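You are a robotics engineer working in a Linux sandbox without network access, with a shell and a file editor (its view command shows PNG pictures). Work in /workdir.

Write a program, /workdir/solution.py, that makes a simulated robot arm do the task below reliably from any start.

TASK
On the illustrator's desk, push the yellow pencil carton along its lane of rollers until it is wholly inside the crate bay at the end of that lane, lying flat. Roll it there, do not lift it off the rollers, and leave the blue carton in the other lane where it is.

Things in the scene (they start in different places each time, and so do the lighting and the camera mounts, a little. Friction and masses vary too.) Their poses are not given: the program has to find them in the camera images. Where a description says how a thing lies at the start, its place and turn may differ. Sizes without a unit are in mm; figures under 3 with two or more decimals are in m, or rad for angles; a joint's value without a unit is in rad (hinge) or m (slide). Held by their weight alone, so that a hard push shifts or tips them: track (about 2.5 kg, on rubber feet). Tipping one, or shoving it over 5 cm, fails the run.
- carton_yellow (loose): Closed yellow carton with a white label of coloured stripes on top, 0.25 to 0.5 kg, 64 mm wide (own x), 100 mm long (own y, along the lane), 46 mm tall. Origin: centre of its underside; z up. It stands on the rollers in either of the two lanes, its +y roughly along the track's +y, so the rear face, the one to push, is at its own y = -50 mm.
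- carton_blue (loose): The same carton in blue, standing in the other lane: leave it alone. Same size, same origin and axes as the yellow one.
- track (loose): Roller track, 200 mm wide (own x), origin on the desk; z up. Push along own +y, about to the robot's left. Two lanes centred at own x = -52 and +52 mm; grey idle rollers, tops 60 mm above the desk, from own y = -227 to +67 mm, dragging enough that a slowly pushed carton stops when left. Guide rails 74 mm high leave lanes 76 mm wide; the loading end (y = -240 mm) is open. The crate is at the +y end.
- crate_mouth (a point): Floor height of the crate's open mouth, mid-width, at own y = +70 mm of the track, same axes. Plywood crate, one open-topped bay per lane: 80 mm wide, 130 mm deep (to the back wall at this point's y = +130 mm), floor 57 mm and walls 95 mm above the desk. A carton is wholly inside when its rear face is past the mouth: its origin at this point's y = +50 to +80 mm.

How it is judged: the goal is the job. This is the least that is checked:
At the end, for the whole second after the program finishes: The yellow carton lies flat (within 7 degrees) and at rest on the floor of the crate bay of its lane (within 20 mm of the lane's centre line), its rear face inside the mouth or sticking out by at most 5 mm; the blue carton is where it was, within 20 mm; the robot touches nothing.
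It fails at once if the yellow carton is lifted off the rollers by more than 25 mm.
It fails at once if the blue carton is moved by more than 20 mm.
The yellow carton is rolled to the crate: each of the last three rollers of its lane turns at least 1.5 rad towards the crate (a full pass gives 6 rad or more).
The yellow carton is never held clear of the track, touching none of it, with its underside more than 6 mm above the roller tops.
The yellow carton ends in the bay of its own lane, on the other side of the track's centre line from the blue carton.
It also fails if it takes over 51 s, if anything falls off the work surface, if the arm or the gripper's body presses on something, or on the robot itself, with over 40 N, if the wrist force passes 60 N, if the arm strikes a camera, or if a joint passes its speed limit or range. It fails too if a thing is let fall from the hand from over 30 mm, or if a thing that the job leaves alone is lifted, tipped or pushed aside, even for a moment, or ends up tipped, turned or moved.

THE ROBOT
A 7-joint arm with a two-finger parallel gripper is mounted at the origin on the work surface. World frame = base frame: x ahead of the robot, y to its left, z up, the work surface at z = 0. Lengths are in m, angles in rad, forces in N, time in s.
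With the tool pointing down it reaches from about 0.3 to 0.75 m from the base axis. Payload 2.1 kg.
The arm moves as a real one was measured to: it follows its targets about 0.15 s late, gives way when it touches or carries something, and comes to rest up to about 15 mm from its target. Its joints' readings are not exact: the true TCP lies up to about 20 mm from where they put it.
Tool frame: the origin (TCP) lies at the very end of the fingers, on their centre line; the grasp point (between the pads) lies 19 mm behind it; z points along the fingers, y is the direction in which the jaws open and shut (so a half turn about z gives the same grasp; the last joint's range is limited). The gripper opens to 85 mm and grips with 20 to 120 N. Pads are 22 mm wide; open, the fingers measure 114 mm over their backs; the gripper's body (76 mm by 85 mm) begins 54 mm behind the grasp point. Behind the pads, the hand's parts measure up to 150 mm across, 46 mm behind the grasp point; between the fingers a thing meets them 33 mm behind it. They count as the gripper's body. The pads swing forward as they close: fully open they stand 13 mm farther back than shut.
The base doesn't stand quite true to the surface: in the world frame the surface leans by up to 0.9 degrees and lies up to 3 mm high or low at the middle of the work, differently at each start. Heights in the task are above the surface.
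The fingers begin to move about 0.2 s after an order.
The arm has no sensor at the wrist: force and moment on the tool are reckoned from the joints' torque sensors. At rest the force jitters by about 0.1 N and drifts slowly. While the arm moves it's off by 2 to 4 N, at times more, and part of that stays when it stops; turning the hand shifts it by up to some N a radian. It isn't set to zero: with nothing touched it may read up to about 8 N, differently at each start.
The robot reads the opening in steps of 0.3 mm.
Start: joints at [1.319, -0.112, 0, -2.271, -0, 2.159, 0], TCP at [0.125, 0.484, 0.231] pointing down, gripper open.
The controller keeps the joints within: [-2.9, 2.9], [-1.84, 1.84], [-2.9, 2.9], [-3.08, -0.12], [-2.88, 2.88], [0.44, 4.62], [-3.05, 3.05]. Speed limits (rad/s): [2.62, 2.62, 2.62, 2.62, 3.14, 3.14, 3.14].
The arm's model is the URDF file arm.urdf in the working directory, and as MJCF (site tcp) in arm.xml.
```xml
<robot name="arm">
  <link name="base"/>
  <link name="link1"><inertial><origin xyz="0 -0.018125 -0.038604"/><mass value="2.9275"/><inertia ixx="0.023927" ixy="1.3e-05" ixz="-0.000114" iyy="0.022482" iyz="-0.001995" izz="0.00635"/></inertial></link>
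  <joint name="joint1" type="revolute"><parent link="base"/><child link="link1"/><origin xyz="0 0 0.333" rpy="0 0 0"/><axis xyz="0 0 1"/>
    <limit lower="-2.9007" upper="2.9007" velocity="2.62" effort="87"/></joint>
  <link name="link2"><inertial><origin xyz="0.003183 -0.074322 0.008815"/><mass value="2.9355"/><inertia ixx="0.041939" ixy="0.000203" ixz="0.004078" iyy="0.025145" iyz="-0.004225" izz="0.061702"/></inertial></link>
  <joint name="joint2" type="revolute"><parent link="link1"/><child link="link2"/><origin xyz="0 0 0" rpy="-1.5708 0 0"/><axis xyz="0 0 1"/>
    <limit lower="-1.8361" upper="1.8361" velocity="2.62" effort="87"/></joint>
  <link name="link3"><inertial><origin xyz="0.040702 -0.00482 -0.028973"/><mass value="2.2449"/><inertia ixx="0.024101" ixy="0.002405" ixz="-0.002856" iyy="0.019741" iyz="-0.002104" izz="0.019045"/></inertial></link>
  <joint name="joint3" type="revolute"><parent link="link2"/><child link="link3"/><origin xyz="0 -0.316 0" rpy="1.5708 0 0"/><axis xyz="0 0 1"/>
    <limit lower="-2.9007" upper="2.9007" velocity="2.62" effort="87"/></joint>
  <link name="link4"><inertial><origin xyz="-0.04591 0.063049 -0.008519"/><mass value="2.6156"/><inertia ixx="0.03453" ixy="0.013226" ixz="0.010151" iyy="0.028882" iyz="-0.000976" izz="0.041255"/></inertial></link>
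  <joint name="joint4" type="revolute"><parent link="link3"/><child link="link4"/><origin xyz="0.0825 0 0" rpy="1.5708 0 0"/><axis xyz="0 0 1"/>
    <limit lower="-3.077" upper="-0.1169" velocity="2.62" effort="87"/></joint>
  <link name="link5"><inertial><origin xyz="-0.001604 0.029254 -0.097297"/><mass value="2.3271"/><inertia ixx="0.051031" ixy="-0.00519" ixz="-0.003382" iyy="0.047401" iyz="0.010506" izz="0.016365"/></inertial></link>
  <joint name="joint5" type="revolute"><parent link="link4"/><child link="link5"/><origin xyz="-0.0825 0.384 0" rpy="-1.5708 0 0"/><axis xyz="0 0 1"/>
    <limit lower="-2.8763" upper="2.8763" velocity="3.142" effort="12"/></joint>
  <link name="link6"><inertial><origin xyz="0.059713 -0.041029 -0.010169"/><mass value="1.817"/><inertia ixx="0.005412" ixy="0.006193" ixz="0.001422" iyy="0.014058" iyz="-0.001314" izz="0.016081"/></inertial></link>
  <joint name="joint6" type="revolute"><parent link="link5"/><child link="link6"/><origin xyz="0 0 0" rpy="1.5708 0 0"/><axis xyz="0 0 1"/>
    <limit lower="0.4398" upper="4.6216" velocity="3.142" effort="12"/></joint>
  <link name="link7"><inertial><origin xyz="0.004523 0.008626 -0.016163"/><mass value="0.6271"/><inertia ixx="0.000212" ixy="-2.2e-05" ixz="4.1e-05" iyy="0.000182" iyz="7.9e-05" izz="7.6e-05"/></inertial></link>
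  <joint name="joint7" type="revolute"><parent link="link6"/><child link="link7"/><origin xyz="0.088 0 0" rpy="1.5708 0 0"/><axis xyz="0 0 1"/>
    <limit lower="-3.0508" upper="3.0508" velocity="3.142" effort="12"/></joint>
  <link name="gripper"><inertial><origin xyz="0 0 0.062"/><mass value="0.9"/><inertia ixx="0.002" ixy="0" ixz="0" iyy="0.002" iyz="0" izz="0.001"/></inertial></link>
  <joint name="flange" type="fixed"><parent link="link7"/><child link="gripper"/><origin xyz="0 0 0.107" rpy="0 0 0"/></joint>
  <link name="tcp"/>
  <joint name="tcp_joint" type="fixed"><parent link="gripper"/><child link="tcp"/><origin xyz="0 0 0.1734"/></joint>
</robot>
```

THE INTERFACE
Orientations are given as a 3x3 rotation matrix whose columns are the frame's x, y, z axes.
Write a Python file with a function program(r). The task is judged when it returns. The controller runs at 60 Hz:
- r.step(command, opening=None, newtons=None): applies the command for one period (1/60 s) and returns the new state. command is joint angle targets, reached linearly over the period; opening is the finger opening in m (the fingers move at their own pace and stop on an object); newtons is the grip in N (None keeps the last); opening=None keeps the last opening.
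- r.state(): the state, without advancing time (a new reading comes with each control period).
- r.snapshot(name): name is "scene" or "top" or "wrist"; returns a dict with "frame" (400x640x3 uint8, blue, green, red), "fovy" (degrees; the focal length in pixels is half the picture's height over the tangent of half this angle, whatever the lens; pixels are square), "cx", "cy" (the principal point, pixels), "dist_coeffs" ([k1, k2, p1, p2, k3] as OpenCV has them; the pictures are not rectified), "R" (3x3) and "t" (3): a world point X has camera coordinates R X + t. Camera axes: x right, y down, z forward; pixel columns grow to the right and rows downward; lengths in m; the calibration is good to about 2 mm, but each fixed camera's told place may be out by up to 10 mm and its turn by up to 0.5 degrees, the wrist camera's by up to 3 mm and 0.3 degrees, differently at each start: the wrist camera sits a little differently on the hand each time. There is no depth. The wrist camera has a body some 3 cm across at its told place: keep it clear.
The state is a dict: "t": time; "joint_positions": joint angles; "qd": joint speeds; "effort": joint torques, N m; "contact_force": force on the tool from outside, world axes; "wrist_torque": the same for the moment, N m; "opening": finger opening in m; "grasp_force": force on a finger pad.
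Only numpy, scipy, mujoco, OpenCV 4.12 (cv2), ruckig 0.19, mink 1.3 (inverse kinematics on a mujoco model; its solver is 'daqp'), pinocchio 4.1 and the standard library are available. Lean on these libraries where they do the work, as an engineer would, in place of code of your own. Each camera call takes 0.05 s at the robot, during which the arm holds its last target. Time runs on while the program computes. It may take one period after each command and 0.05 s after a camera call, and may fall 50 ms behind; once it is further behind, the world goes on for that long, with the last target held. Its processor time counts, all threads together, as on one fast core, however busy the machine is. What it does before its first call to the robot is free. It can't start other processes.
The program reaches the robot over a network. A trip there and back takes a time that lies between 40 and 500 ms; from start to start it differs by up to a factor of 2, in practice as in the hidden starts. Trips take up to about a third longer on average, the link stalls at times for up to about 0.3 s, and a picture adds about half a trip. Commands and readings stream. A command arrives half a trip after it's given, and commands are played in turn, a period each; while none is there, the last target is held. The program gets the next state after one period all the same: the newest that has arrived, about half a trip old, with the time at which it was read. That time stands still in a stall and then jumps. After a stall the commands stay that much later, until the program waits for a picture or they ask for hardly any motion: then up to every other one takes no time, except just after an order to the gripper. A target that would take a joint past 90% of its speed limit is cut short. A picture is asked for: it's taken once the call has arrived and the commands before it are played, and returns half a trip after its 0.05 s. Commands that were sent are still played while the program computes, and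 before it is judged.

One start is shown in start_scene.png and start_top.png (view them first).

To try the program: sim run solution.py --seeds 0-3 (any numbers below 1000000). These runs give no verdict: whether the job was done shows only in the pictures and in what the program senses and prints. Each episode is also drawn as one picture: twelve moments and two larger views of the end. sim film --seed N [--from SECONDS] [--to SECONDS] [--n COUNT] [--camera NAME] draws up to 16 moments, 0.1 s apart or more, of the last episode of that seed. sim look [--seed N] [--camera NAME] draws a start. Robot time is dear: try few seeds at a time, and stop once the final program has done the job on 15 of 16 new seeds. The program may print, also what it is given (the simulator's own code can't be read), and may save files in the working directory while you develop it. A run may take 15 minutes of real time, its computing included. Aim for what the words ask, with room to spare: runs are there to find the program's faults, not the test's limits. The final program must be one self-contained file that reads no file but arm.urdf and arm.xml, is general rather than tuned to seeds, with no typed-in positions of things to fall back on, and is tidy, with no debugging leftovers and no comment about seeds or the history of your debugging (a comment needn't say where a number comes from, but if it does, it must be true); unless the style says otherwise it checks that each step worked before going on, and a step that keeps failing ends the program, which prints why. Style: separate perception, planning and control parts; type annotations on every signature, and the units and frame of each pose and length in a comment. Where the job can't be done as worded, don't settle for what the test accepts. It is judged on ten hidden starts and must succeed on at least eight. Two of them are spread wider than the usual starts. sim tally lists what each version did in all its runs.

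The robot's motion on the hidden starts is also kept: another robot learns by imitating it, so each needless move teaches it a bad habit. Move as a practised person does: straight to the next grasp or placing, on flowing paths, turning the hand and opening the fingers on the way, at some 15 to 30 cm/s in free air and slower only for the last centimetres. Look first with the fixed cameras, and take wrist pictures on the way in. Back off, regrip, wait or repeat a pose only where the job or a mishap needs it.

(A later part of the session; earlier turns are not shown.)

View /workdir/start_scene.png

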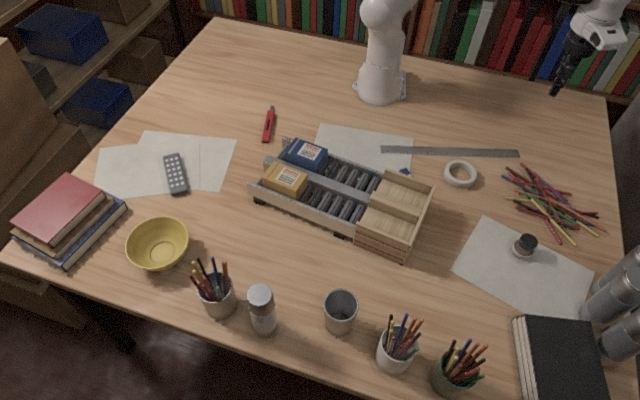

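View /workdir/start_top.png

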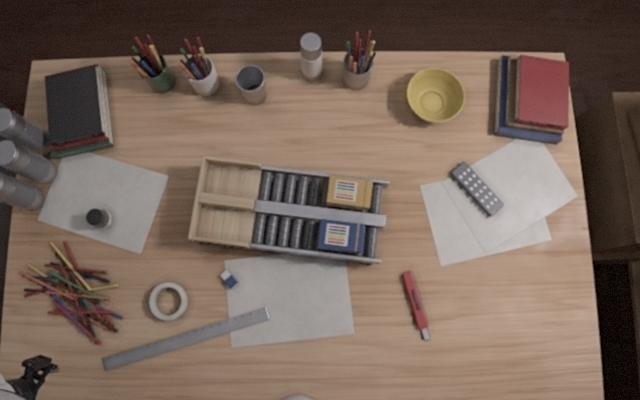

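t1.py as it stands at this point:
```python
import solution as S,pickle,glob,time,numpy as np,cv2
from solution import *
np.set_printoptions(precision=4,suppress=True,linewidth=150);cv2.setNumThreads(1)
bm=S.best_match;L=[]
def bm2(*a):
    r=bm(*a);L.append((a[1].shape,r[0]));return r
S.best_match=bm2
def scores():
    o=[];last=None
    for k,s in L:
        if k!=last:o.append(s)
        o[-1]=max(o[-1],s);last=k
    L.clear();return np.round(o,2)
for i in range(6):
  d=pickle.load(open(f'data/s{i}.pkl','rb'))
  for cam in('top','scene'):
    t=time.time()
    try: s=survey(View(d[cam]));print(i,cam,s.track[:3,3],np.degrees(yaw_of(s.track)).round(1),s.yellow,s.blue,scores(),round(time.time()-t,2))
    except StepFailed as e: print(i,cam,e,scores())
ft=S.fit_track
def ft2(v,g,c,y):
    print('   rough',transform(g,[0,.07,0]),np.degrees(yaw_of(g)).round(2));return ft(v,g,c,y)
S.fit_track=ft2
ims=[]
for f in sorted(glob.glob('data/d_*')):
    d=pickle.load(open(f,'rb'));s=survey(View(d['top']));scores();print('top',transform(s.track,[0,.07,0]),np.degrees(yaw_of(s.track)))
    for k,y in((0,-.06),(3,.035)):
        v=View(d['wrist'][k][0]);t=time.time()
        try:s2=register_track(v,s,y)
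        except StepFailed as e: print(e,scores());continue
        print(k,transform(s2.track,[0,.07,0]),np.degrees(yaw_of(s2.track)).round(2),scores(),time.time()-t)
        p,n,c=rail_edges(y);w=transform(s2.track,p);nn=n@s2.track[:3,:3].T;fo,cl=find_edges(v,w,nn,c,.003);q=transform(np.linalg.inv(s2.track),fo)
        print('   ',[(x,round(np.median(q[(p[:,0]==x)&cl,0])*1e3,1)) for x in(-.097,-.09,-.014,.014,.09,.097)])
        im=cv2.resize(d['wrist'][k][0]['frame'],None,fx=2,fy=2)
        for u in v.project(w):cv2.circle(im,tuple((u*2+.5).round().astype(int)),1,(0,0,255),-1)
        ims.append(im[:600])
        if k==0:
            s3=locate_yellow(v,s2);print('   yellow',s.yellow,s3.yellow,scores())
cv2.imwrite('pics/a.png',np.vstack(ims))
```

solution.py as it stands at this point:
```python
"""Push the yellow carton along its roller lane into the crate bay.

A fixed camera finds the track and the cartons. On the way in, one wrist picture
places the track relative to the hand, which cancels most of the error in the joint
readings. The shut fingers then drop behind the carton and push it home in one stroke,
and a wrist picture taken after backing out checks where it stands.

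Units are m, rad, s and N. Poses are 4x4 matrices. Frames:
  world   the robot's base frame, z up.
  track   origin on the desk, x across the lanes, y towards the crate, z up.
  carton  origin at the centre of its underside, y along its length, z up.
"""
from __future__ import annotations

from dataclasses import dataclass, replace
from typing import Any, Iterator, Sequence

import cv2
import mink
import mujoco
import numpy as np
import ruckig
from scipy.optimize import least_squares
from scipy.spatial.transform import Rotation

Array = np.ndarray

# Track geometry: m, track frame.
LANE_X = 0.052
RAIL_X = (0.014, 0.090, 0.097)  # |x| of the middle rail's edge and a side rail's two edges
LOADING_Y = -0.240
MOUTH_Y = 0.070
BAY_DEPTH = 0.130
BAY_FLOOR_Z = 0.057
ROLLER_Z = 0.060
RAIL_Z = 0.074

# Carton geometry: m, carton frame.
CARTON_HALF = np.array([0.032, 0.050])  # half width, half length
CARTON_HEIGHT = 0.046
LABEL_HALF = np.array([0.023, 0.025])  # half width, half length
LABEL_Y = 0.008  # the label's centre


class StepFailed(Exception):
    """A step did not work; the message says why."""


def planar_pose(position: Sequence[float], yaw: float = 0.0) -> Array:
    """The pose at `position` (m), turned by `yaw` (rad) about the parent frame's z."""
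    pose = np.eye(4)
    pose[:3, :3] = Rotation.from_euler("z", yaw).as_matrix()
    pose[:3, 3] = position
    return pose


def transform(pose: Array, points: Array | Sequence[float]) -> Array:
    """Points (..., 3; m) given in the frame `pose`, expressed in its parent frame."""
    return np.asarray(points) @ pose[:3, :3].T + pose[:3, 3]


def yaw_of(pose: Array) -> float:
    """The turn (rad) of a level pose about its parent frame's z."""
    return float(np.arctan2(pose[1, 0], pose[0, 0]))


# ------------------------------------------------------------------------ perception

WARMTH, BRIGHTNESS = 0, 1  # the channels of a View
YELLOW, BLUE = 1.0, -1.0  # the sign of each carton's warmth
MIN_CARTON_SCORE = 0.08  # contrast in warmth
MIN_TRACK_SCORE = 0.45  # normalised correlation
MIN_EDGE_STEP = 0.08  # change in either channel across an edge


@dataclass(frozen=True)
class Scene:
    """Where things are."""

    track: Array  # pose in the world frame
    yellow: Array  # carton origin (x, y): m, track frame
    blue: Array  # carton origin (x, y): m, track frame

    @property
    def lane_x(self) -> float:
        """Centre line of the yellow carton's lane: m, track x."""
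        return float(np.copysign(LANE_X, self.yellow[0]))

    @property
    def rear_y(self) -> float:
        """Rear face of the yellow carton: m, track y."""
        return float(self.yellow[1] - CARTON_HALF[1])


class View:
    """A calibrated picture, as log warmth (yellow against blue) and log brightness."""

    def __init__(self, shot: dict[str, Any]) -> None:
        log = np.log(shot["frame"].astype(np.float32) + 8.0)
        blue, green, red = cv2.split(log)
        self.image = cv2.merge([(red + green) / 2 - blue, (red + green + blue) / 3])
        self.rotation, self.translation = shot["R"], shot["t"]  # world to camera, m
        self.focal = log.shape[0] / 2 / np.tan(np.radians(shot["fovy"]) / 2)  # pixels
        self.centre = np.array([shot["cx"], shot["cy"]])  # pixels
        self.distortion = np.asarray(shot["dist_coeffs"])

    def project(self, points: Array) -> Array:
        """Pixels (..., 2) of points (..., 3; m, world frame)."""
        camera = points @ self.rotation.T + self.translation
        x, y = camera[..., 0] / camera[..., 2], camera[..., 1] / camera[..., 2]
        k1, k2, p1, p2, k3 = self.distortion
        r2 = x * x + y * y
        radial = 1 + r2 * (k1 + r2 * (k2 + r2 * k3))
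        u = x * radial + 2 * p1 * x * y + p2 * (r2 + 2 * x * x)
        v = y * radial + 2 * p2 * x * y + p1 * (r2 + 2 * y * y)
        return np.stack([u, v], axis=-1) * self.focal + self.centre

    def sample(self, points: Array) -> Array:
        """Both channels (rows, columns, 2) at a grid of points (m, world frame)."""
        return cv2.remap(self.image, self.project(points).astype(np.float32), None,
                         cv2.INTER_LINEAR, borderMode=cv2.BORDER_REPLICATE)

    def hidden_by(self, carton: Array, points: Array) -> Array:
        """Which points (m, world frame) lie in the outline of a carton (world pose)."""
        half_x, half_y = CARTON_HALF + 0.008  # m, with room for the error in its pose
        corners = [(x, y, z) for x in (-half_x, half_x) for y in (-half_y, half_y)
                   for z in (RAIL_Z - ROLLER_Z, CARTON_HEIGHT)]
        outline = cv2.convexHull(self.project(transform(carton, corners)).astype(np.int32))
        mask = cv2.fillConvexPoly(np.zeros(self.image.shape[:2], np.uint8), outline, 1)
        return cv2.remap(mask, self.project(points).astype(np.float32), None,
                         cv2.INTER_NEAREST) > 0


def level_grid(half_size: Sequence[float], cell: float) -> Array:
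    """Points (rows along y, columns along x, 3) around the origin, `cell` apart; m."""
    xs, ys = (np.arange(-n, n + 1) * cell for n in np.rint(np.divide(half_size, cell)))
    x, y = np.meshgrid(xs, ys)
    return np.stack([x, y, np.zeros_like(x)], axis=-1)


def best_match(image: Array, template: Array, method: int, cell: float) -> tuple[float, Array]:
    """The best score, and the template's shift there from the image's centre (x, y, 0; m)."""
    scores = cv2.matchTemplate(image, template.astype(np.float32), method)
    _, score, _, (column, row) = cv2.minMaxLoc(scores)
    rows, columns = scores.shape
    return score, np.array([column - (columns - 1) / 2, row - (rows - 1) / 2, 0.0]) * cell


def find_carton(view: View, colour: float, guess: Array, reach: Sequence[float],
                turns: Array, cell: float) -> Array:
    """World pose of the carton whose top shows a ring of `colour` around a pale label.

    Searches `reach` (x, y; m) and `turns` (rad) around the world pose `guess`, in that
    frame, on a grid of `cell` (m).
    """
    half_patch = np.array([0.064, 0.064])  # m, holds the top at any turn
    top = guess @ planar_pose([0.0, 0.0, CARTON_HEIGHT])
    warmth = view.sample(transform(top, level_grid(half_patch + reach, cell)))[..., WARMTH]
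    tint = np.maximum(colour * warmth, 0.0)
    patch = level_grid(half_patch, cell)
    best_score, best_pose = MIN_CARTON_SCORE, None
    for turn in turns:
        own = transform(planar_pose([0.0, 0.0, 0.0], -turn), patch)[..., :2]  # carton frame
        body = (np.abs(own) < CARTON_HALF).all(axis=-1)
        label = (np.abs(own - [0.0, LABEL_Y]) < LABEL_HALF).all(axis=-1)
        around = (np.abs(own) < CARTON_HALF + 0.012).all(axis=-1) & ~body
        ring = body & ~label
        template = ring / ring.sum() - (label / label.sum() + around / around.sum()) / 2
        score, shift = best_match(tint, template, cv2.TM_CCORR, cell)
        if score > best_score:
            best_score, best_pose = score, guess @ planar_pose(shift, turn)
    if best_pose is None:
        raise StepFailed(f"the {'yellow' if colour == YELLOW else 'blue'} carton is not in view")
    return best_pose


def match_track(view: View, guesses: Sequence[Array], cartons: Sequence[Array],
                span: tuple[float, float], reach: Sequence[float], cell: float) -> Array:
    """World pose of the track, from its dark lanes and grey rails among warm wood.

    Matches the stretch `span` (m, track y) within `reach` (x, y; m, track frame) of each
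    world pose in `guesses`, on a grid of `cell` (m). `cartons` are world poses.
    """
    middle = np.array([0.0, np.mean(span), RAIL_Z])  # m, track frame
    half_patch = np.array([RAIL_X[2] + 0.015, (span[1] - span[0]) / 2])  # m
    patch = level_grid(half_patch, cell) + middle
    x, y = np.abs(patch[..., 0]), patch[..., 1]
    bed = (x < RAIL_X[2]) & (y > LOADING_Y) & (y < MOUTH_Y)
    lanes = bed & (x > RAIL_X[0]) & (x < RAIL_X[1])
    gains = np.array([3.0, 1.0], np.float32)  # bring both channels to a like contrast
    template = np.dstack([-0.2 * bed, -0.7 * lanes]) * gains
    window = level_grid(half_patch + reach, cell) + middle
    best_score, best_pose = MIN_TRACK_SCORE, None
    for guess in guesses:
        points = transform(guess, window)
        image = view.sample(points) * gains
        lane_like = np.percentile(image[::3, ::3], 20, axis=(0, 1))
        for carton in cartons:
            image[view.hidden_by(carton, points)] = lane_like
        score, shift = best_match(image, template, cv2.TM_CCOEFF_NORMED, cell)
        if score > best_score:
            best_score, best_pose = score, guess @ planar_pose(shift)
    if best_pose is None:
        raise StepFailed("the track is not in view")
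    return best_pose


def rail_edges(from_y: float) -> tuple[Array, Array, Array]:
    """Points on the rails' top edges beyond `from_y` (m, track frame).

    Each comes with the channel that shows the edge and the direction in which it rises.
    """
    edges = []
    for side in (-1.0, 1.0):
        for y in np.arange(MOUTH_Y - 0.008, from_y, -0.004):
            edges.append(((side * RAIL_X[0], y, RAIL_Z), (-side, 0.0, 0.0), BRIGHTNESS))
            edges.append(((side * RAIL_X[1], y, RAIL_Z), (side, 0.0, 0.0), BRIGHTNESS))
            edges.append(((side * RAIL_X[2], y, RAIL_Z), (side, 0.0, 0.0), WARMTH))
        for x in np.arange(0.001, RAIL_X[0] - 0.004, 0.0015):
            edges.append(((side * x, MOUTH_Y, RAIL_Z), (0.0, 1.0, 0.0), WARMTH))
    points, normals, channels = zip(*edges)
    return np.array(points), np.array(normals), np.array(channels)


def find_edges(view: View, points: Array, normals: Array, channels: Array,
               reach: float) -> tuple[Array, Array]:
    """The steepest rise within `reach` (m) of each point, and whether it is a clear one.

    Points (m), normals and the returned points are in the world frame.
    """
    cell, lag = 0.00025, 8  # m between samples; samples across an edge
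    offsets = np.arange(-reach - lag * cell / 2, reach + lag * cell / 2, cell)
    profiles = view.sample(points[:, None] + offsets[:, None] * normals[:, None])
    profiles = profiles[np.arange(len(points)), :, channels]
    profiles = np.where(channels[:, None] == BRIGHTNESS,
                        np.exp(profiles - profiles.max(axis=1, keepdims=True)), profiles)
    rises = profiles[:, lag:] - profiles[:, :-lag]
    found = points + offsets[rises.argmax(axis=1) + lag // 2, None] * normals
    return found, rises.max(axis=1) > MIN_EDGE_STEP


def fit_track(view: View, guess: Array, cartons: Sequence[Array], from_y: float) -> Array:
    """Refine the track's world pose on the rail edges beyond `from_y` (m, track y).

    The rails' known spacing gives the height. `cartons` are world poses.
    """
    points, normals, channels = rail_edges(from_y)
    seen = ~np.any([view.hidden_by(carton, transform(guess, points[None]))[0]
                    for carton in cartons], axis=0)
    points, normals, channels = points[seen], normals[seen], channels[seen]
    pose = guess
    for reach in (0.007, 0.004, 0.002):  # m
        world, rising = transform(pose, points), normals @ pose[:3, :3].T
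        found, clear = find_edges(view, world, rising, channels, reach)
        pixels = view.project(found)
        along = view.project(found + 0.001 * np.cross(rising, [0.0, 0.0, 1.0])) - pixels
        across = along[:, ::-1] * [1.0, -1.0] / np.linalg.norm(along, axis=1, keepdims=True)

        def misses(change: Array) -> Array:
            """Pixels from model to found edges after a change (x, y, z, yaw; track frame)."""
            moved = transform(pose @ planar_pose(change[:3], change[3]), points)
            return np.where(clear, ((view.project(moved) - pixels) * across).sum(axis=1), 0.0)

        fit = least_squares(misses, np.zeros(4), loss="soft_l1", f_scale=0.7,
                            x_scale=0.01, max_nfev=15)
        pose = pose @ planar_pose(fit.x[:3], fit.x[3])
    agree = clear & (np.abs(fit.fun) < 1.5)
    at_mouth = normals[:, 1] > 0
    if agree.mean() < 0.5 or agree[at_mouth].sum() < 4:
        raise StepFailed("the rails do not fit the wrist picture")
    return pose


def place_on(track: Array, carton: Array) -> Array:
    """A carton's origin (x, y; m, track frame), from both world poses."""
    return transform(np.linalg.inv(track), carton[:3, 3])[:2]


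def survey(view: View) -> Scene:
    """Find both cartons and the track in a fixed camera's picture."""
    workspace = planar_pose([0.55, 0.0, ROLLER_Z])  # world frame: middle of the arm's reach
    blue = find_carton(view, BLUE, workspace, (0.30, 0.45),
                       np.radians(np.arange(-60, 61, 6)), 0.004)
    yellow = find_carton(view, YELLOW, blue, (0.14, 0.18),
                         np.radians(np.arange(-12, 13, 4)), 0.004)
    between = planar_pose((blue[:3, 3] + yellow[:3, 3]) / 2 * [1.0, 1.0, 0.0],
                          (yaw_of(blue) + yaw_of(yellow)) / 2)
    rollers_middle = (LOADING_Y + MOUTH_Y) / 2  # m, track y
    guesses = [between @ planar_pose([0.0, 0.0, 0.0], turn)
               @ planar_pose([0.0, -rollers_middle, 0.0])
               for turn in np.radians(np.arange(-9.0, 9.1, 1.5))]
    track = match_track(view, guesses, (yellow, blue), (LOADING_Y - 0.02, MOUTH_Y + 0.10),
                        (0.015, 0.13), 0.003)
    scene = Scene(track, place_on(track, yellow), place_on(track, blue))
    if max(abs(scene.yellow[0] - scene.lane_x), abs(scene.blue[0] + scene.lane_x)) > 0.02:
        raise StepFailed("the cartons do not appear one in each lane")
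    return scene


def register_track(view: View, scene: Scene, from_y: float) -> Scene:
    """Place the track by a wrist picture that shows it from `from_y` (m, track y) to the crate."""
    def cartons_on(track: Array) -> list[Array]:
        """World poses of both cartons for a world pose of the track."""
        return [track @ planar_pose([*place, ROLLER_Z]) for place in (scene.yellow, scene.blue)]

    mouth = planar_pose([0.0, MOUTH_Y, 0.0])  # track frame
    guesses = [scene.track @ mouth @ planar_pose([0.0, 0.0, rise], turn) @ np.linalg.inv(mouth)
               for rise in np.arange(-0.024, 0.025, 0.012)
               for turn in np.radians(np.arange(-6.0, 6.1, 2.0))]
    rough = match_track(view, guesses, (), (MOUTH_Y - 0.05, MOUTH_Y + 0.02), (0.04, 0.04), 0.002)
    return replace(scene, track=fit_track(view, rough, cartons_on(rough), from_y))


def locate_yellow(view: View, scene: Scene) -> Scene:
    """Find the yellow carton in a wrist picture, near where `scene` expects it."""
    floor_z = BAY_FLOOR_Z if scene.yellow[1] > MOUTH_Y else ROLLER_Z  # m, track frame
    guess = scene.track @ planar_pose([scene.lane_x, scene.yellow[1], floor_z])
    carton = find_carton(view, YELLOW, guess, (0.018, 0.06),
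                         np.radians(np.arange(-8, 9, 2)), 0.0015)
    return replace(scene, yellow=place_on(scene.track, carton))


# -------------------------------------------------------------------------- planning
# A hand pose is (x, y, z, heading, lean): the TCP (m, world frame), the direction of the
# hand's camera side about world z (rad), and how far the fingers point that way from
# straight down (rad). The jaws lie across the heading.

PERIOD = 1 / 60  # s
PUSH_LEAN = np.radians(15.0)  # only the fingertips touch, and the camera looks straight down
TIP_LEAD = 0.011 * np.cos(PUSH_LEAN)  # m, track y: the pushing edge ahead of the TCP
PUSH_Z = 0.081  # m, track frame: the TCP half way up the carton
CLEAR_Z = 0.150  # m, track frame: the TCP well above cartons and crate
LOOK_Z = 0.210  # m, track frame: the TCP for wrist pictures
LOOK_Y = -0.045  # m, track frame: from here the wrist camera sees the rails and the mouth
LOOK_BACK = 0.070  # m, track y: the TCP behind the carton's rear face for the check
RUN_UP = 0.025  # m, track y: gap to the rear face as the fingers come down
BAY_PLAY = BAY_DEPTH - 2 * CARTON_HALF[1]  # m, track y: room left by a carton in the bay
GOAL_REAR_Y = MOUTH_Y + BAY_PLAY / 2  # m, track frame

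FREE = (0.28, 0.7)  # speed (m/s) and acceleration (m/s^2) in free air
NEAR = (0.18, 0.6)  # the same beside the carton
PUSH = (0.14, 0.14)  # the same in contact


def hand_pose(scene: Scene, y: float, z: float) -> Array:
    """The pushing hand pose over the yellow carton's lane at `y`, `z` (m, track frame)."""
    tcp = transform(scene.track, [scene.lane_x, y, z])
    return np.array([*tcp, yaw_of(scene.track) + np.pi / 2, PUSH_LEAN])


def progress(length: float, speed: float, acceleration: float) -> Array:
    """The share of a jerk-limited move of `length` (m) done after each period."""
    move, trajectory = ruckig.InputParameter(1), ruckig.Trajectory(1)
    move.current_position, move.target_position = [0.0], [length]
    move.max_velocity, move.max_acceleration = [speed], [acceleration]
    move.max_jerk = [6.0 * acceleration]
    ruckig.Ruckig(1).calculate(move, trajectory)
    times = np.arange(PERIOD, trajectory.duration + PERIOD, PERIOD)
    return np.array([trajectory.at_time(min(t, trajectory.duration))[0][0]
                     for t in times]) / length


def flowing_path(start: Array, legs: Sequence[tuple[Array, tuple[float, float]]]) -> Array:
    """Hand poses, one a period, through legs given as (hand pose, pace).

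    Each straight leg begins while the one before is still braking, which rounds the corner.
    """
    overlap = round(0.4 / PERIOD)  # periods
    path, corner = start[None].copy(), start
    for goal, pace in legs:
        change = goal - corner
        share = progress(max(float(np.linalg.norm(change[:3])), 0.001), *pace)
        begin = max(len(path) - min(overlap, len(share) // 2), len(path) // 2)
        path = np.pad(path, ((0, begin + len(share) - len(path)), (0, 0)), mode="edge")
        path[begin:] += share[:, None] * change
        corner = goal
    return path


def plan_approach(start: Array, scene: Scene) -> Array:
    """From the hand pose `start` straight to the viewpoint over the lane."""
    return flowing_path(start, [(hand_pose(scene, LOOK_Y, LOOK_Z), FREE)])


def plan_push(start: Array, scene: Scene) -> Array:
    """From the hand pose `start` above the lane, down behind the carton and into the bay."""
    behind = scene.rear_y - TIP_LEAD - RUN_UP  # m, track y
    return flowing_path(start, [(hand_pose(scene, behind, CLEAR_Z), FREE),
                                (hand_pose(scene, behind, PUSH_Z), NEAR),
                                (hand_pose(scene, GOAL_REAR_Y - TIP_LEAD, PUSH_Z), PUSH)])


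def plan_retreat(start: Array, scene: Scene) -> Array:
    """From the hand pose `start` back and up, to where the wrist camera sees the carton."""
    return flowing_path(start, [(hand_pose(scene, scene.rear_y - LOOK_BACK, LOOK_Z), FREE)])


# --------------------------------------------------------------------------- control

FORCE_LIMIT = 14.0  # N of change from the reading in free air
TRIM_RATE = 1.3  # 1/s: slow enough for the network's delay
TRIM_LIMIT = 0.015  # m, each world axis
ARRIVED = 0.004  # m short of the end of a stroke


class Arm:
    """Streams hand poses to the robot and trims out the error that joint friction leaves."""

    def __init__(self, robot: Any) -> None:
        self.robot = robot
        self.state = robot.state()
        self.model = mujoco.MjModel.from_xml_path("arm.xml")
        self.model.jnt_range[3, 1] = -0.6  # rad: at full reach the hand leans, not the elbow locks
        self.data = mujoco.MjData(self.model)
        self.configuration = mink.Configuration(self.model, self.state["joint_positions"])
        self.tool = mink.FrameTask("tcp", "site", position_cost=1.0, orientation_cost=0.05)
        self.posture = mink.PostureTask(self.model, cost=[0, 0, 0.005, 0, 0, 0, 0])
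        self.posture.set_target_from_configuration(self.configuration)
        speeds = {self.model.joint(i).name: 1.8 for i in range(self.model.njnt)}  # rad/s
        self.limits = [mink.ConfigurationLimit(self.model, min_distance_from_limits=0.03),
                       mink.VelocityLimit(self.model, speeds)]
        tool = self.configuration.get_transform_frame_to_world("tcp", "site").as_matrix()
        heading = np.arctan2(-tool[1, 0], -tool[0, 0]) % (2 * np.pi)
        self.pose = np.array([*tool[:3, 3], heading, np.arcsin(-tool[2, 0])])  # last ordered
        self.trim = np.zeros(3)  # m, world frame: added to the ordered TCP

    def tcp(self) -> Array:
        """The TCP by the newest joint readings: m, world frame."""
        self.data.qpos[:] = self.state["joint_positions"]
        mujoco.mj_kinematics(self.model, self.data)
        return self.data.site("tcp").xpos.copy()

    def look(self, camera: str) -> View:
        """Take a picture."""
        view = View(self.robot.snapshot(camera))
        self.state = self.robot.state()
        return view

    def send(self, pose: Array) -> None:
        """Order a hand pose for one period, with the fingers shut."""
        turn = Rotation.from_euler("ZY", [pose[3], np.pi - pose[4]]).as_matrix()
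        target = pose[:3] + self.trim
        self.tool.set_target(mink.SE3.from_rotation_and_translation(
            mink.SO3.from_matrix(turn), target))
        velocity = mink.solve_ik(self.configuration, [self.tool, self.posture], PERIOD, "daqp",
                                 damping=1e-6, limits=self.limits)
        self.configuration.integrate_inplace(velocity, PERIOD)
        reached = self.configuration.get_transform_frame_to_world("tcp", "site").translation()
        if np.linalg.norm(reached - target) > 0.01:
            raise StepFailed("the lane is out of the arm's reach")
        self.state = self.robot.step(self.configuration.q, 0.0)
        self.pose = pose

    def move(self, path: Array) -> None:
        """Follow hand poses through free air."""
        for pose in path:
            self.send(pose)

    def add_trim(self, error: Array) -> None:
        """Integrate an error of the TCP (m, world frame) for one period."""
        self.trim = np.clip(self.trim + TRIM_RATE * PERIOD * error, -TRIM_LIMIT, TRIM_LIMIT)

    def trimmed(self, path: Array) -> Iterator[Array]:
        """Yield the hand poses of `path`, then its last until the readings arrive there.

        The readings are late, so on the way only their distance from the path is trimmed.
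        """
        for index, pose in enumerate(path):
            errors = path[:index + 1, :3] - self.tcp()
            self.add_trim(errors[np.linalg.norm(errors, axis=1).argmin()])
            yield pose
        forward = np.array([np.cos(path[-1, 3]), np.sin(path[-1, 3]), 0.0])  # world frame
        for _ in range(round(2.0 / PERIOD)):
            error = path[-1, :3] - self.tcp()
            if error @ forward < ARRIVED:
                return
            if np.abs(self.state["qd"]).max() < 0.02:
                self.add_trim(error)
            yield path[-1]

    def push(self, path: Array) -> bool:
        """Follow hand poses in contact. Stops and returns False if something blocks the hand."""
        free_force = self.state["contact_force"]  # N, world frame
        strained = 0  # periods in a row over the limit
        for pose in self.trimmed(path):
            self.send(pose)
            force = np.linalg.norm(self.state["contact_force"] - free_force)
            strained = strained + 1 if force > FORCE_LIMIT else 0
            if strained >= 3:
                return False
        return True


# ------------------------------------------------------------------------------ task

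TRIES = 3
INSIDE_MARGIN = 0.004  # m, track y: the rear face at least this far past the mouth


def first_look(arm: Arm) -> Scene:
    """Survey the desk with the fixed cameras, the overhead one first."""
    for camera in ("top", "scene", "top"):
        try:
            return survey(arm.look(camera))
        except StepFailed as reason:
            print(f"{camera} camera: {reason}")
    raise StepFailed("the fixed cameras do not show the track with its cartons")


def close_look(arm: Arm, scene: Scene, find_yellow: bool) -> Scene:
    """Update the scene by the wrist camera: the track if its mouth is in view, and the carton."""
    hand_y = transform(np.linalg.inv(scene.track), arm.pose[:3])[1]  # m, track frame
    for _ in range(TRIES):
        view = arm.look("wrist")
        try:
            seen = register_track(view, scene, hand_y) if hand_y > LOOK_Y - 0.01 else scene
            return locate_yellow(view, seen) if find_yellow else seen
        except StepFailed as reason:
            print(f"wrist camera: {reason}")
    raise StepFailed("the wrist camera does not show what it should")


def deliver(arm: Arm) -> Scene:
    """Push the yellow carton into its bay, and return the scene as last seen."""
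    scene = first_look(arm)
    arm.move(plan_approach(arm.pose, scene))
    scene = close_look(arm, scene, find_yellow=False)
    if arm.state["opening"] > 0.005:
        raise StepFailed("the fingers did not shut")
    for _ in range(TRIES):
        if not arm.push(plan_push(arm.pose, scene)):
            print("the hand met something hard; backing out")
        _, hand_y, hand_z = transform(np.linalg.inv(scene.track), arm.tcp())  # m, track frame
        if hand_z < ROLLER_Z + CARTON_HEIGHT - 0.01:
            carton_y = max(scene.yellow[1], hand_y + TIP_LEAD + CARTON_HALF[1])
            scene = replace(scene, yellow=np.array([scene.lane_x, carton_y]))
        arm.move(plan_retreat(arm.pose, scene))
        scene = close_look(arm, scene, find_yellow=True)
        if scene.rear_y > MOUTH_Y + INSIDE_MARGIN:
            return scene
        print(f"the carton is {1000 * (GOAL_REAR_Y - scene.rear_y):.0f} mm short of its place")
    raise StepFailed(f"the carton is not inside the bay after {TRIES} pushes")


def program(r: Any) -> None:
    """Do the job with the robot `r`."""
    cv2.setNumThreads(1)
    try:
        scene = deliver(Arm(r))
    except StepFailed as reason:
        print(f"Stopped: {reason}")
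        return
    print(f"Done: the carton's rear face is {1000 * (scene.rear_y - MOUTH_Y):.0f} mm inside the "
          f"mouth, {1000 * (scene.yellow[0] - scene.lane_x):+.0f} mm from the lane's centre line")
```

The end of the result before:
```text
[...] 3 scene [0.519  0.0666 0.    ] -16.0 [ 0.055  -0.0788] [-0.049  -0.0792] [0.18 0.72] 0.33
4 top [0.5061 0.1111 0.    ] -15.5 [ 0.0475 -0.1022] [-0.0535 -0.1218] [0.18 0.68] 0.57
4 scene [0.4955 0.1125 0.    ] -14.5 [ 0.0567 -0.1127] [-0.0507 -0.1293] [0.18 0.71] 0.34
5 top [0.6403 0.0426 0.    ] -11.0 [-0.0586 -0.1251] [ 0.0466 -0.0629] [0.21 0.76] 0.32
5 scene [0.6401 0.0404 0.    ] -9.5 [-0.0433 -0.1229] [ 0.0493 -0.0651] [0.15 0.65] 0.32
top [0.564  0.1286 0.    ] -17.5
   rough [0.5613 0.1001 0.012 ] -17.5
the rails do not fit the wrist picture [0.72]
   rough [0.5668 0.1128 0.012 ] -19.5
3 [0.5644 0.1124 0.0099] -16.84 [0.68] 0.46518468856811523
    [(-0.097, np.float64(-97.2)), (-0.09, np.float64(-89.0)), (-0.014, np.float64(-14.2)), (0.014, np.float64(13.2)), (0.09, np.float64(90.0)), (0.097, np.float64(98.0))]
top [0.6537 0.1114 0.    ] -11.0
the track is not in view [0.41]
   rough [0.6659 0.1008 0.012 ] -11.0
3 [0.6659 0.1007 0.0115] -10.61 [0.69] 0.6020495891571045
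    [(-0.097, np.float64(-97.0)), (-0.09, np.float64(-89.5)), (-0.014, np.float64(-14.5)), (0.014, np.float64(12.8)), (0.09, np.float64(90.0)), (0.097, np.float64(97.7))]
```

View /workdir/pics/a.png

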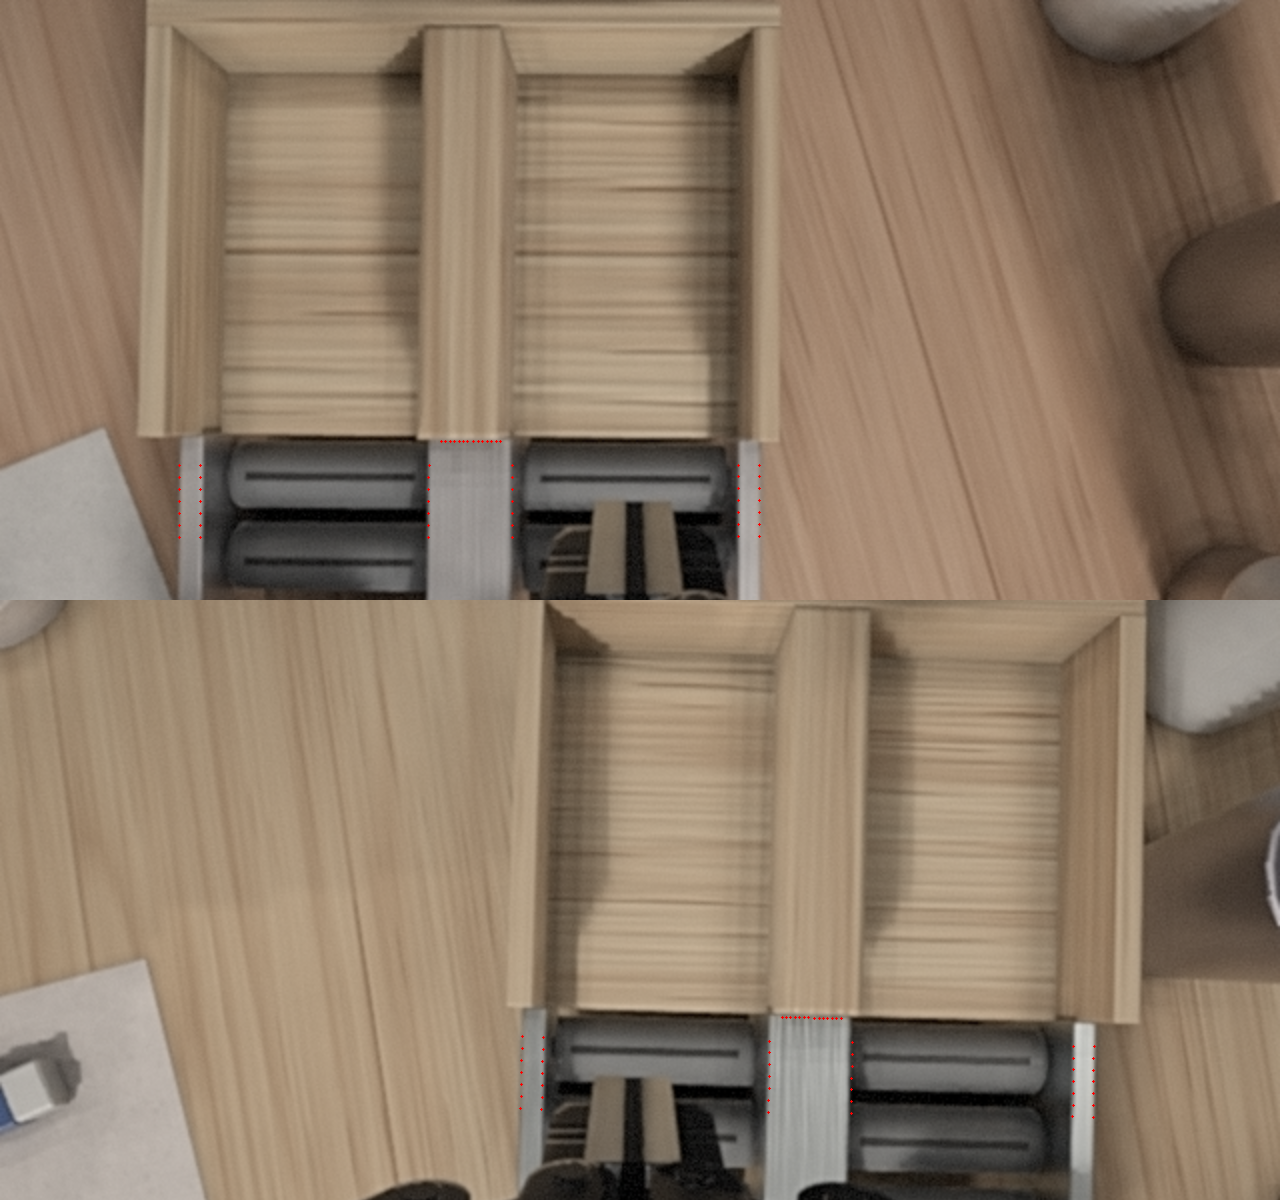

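```bash
cd /workdir; python3 - <<'E'
s=open('solution.py').read()
def rep(a,b):
    global s
    assert s.count(a)==1,a
    s=s.replace(a,b)
rep("0.090, 0.097)","0.090, 0.098)")
rep('''               reach: float) -> tuple[Array, Array]:''','''               reach: Array) -> tuple[Array, Array]:''')
rep('within `reach` (m) of each point, and','within its `reach` (m) of each point, and')
rep("    offsets = np.arange(-reach - lag * cell / 2, reach + lag * cell / 2, cell)\n","    count = round(reach.max() / cell) + lag // 2\n    offsets = np.arange(-count, count + 1) * cell\n")
rep('''    found = points + offsets[rises.argmax(axis=1) + lag // 2, None] * normals
''','''    offsets = offsets[lag // 2:-lag // 2]
    rises[np.abs(offsets) > reach[:, None]] = 0.0
    found = points + offsets[rises.argmax(axis=1), None] * normals
''')
rep('''    pose = guess
    for reach in (0.007, 0.004, 0.002):  # m
''','''    at_mouth = normals[:, 1] > 0
    pose = guess
    for reach_along, reach_across in ((0.020, 0.008), (0.006, 0.005), (0.002, 0.002)):  # m
        reach = np.where(at_mouth, reach_along, reach_across)
''')
rep('''    at_mouth = normals[:, 1] > 0
    if agree''','''    if agree''')
rep('''        lane_like = np.percentile(image[::3, ::3], 20, axis=(0, 1))
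        for carton in cartons:
            image[view.hidden_by(carton, points)] = lane_like
''','''        if cartons:
            lane_like = np.percentile(image[::4, ::4], 20, axis=(0, 1))
            image[view.hidden_by(cartons, points)] = lane_like
''')
a=s.index("    def hidden_by");b=s.index("def level_grid")
s=s[:a]+'''    def hidden_by(self, cartons: Sequence[Array], points: Array) -> Array:
        """Which of a grid of points (m, world frame) lie in the outline of a carton (world pose)."""
        half_x, half_y = CARTON_HALF + 0.008  # m, with room for the error in its pose
        corners = [(x, y, z) for x in (-half_x, half_x) for y in (-half_y, half_y)
                   for z in (RAIL_Z - ROLLER_Z, CARTON_HEIGHT)]
        mask = np.zeros(self.image.shape[:2], np.uint8)
        for carton in cartons:
            outline = cv2.convexHull(self.project(transform(carton, corners)).astype(np.int32))
            cv2.fillConvexPoly(mask, outline, 1)
        return cv2.remap(mask, self.project(points).astype(np.float32), None,
                         cv2.INTER_NEAREST) > 0


'''+s[b:]
rep('''    seen = ~np.any([view.hidden_by(carton, transform(guess, points[None]))[0]
                    for carton in cartons], axis=0)
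''','''    seen = ~view.hidden_by(cartons, transform(guess, points[None]))[0]
''')
rep("(0.04, 0.04), 0.002)","(0.04, 0.04), 0.003)")
rep("np.arange(-6.0, 6.1, 2.0)","np.arange(-5.0, 5.1, 2.5)")
open('solution.py','w').write(s)
E
sed -i 's/find_edges(v,w,nn,c,.003)/find_edges(v,w,nn,c,np.full(len(w),.003))/; s/0\?\.097/.098/g' t1.py; OMP_NUM_THREADS=1 OPENBLAS_NUM_THREADS=1 python3 -m cProfile -s tottime t1.py | head -50
```

```text
0 top [0.5489 0.1344 0.    ] 4.0 [ 0.0496 -0.1552] [-0.0556 -0.1228] [0.18 0.73] 0.6
0 scene the track is not in view [0.09 0.41]
1 top [0.5099 0.021  0.    ] -3.5 [ 0.0504 -0.1533] [-0.0564 -0.1247] [0.21 0.69] 0.52
1 scene [0.5149 0.03   0.    ] -2.5 [ 0.0577 -0.1516] [-0.0517 -0.1204] [0.19 0.66] 0.49
2 top [ 0.5072 -0.023   0.    ] -16.0 [ 0.047  -0.0987] [-0.053  -0.0953] [0.21 0.68] 0.53
2 scene [ 0.4983 -0.0074  0.    ] -14.0 [ 0.0549 -0.1002] [-0.0429 -0.0938] [0.17 0.72] 0.53
3 top [0.5429 0.0619 0.    ] -17.5 [ 0.0474 -0.0727] [-0.0534 -0.0733] [0.19 0.68] 0.53
3 scene [0.519  0.0666 0.    ] -16.0 [ 0.055  -0.0788] [-0.049  -0.0792] [0.18 0.72] 0.44
4 top [0.5061 0.1111 0.    ] -15.5 [ 0.0475 -0.1022] [-0.0535 -0.1218] [0.18 0.67] 0.48
4 scene [0.4955 0.1125 0.    ] -14.5 [ 0.0567 -0.1127] [-0.0507 -0.1293] [0.18 0.7 ] 0.5
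5 top [0.6374 0.0432 0.    ] -11.0 [-0.0556 -0.1251] [ 0.0496 -0.0629] [0.21 0.76] 0.5
5 scene [0.6401 0.0404 0.    ] -9.5 [-0.0433 -0.1229] [ 0.0493 -0.0651] [0.15 0.65] 0.36
top [0.564  0.1286 0.    ] -17.5
   rough [0.5616 0.1011 0.012 ] -17.5
the rails do not fit the wrist picture [0.74]
   rough [0.569  0.1145 0.024 ] -17.5
3 [0.5641 0.1123 0.0083] -16.77 [0.68] 0.2541167736053467
    [(-0.098, np.float64(-97.5)), (-0.09, np.float64(-89.5)), (-0.014, np.float64(-14.5)), (0.014, np.float64(13.3)), (0.09, np.float64(90.3)), (0.098, np.float64(98.3))]
top [0.6507 0.1119 0.    ] -11.0
the track is not in view [0.42]
   rough [0.6672 0.1026 0.012 ] -11.0
3 [0.6662 0.1005 0.0101] -10.77 [0.69] 0.3578314781188965
    [(-0.098, np.float64(-97.2)), (-0.09, np.float64(-90.0)), (-0.014, np.float64(-14.5)), (0.014, np.float64(13.0)), (0.09, np.float64(90.5)), (0.098, np.float64(98.3))]
         730251 function calls (712650 primitive calls) in 9.339 seconds

   Ordered by: internal time

   ncalls  tottime  percall  cumtime  percall filename:lineno(function)
      674    4.991    0.007    4.991    0.007 {matchTemplate}
     1151    1.000    0.001    1.084    0.001 solution.py:107(project)
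     1376    0.281    0.000    0.286    0.000 solution.py:57(transform)
      506    0.176    0.000    0.176    0.000 {remap}
       18    0.134    0.007    6.250    0.347 solution.py:179(match_track)
        1    0.134    0.134    0.134    0.134 {imwrite}
   100/78    0.122    0.001    0.272    0.003 {built-in method _imp.exec_dynamic}
       18    0.117    0.006    0.117    0.006 {split}
      566    0.116    0.000    0.116    0.000 {built-in method marshal.loads}
       18    0.112    0.006    0.112    0.006 {merge}
       28    0.106    0.004    1.063    0.038 solution.py:151(find_carton)
     1476    0.106    0.000    0.158    0.000 solution.py:49(planar_pose)
       18    0.099    0.005    0.361    0.020 solution.py:98(__init__)
   100/97    0.092    0.001    0.097    0.001 {built-in method _imp.create_dynamic}
     1243    0.084    0.000    0.089    0.000 shape_base.py:380(stack)
     2601    0.079    0.000    0.079    0.000 {method 'astype' of 'numpy.ndarray' objects}
     4459    0.074    0.000    0.074    0.000 {method 'reduce' of 'numpy.ufunc' objects}
        8    0.040    0.005    0.040    0.005 {built-in method _pickle.load}
      674    0.040    0.000    5.099    0.008 solution.py:143(best_match)
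      674    0.040    0.000    0.040    0.000 {minMaxLoc}
     1050    0.032    0.000    0.032    0.000 {method 'read' of '_io.BufferedReader' objects}
     3110    0.024    0.000    0.024    0.000 {built-in method posix.stat}
```

```bash
cd /workdir; python3 - <<'E'
s=open('solution.py').read()
def rep(a,b):
    global s
    assert s.count(a)==1,a
    s=s.replace(a,b)
rep('''    gains = np.array([3.0, 1.0], np.float32)  # bring both channels to a like contrast
    template = np.dstack([-0.2 * bed, -0.7 * lanes]) * gains
''','''    gains = np.array([3.0, 1.0], np.float32)  # bring both channels to a like contrast
    template = -0.6 * bed - 0.7 * lanes  # the whole bed is less warm, the lanes darker too
''')
rep("view.sample(points) * gains","view.sample(points) @ gains")
rep('''            lane_like = np.percentile(image[::4, ::4], 20, axis=(0, 1))
            image[view.hidden_by(cartons, points)] = lane_like
''','''            image[view.hidden_by(cartons, points)] = np.percentile(image[::4, ::4], 20)
''')
open('solution.py','w').write(s)
open('soldbg.py','w').write(s.replace("    agree = clear","    print(fit.x,clear.mean(),[(x,np.round(fit.fun[(points[:,0]==x)&~at_mouth],1)) for x in(-.098,-.09,-.014,.014,.09,.098)],fit.fun[at_mouth])\n    agree = clear"))
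E
sed 's/import solution as/import soldbg as/; s/from solution/from soldbg/' t1.py > t1d.py; OMP_NUM_THREADS=1 OPENBLAS_NUM_THREADS=1 python3 t1d.py
```

```text
0 top [0.5457 0.1372 0.    ] 4.0 [ 0.0526 -0.1582] [-0.0526 -0.1258] [0.18 0.8 ] 0.32
0 scene the cartons do not appear one in each lane [0.09 0.47]
1 top [0.5101 0.024  0.    ] -3.5 [ 0.0504 -0.1563] [-0.0564 -0.1277] [0.21 0.74] 0.36
1 scene [0.5145 0.039  0.    ] -1.0 [ 0.0543 -0.1621] [-0.0543 -0.1279] [0.19 0.79] 0.36
2 top [ 0.5072 -0.023   0.    ] -16.0 [ 0.047  -0.0987] [-0.053  -0.0953] [0.21 0.75] 0.36
2 scene [ 0.4991 -0.0045  0.    ] -14.0 [ 0.0549 -0.1032] [-0.0429 -0.0968] [0.17 0.77] 0.35
3 top [0.5429 0.0619 0.    ] -17.5 [ 0.0474 -0.0727] [-0.0534 -0.0733] [0.19 0.73] 0.34
3 scene [0.5198 0.0695 0.    ] -16.0 [ 0.055  -0.0818] [-0.049  -0.0822] [0.18 0.81] 0.36
4 top [0.506  0.1111 0.    ] -17.0 [ 0.0502 -0.1009] [-0.0502 -0.1231] [0.18 0.73] 0.37
4 scene [0.4953 0.1125 0.    ] -13.0 [ 0.0539 -0.1141] [-0.0539 -0.1279] [0.18 0.8 ] 0.34
5 top [0.6403 0.0426 0.    ] -11.0 [-0.0586 -0.1251] [ 0.0466 -0.0629] [0.21 0.79] 0.3
5 scene [0.6411 0.0463 0.    ] -9.5 [-0.0433 -0.1289] [ 0.0493 -0.0711] [0.15 0.73] 0.3
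top [0.564  0.1286 0.    ] -17.5
   rough [0.5616 0.1011 0.012 ] -17.5
[-0.      0.     -0.      0.0002] 0.9148936170212766 [(-0.098, array([ 0.7,  0.7,  0.4,  0.7,  0. ,  0.4,  0.4,  0.4,  0.4,  0.4,  0.7,  0.4,  0.4, -0. ,  0.7,  0.3, -0. , -0. , -0. ])), (-0.09, array([ 0.4,  0.4,  0. ,  0.4,  0.4,  0.7,  0. ,  0.4, -0. , -0. ,  0.4, -0. , -0. ,  0.4,  0.4, -0. , -0. ,  0.3, -0.4])), (-0.014, array([ 0.3,  0.7,  0.3,  0.3,  0.7,  0.4,  0.4,  0.7,  0.4,  0.4, -0. ,  0.7,  0.4,  0.7,  0.7,  0.4,  0. ,  0.7,  0.4,  0.7])), (0.014, array([-1.4, -1.4, -1.1, -1.4, -1.4, -1.1, -1.4, -1.4, -1.1, -0.7, -1.4, -1.1, -0.7, -0.7, -0.4, -0.7, -0.4, -0.4, -0.7])), (0.09, array([-0.4, -0.7, -0.4, -0.4, -0.7, -0.4, -0.4, -0.7, -0.4, -0.4, -0.7, -0.4, -0.4, -0.7, -0.4, -0.7, -0.7, -0.4, -0.7])), (0.098, array([-0. , -0. , -0.4,  0.3, -0. ,  0.3, -0. , -0. ,  0.3, -0. , -0.4,  0.3, -0. , -0.4, -0.4, -0. , -0.4, -0. , -0. , -0.4, -0. , -0. , -0.4,
       -0.7,  0. ,  0.4,  0. ,  0. , -0.4,  0. ,  0.4]))] [ 0.      0.      0.      0.      0.      0.3631 -0.3645  0.      0.      0.      0.      0.      0.      0.    ]
the rails do not fit the wrist picture [0.91]
   rough [0.569  0.1145 0.024 ] -17.5
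[-0.0001 -0.0001 -0.0001 -0.0013] 0.8928571428571429 [(-0.098, array([ 0.7,  0.7,  0.7, -0. , -0. , -0. , -0. ])), (-0.09, array([ 0.7,  0.7, -0. ,  0.7,  0.7,  0.7, -0. ])), (-0.014, array([0.8, 0.8, 0.7, 0.7, 0.7, 0.7, 0.7])), (0.014, array([-1.1, -1.1, -1.1, -1.1, -1.1, -1.1, -1.1])), (0.09, array([-0.4, -0.4, -0.4, -0.4, -0.4, -0.5, -0.5])), (0.098, array([ 0.3, -0.4, -0.1, -0.1, -0.4, -0.5, -0.5]))] [ 0.2959  0.      0.3019  0.      0.     -0.0601 -0.0571  0.2919 -0.0818 -0.0848  0.      0.      0.     -0.8377]
3 [0.5641 0.1123 0.0083] -16.77 [0.8] 0.142836332321167
    [(-0.098, np.float64(-97.5)), (-0.09, np.float64(-89.5)), (-0.014, np.float64(-14.5)), (0.014, np.float64(13.3)), (0.09, np.float64(90.3)), (0.098, np.float64(98.3))]
top [0.6537 0.1114 0.    ] -11.0
   rough [0.659  0.1048 0.012 ] -6.0
[ 0.002   0.0367  0.0601 -0.0267] 0.06666666666666667 [(-0.098, array([0., 0., 0., 0., 0., 0., 0., 0., 0., 0., 0., 0., 0., 0., 0., 0., 0., 0., 0., 0., 0., 0., 0., 0., 0., 0., 0., 0., 0., 0., 0.])), (-0.09, array([ 0. ,  0. , -0.2,  0. ,  0.6,  0. ,  0. ,  0. ,  0. ,  0. ,  0. ,  0. ,  0. ,  0. ,  0. ,  0. ,  0. ,  0. ,  0. ,  0. ,  0. ,  0. ,  0. ,
       -0.8, -0.6, -0.4, -0.2, -0. ,  0.2,  0.4,  0.9])), (-0.014, array([0., 0., 0., 0., 0., 0., 0., 0., 0., 0., 0., 0., 0., 0., 0., 0., 0., 0., 0., 0., 0., 0., 0., 0., 0., 0., 0., 0., 0., 0., 0.])), (0.014, array([0., 0., 0., 0., 0., 0., 0., 0., 0., 0., 0., 0., 0., 0., 0.])), (0.09, array([0., 0., 0., 0., 0., 0., 0., 0., 0., 0., 0., 0., 0., 0.])), (0.098, array([0., 0., 0., 0., 0., 0., 0., 0., 0., 0., 0., 0., 0., 0.]))] [0. 0. 0. 0. 0. 0. 0. 0. 0. 0. 0. 0. 0. 0.]
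the rails do not fit the wrist picture [0.5]
   rough [0.6614 0.1037 0.024 ] -11.0
[ 0.0004  0.0001 -0.      0.0069] 1.0 [(-0.098, array([0.8, 0.8, 0.7, 1.1, 1. , 1. , 0.9])), (-0.09, array([-0.3,  0. , -0. , -0.1, -0.1,  0.2,  0.2])), (-0.014, array([0.7, 0.7, 0.7, 0.8, 0.8, 1.2, 1.3])), (0.014, array([-1. , -1.8, -1.8, -1.9, -1.2, -1.6, -1.6])), (0.09, array([-0.8, -0.8, -1.1, -1.1, -1. , -0.3, -0.2])), (0.098, array([-0.1, -0.1, -0.4, -0.3,  0.1,  0.1, -0.6]))] [ 0.0745  0.0591  0.0438  0.0285  0.0131 -0.0022 -0.0176 -0.2743  0.1102  0.1255 -0.2282 -0.2128 -0.1975  0.5557]
3 [0.6661 0.1006 0.01  ] -10.31 [0.81] 0.1362903118133545
    [(-0.098, np.float64(-97.5)), (-0.09, np.float64(-90.0)), (-0.014, np.float64(-14.5)), (0.014, np.float64(13.0)), (0.09, np.float64(90.8)), (0.098, np.float64(98.3))]
```

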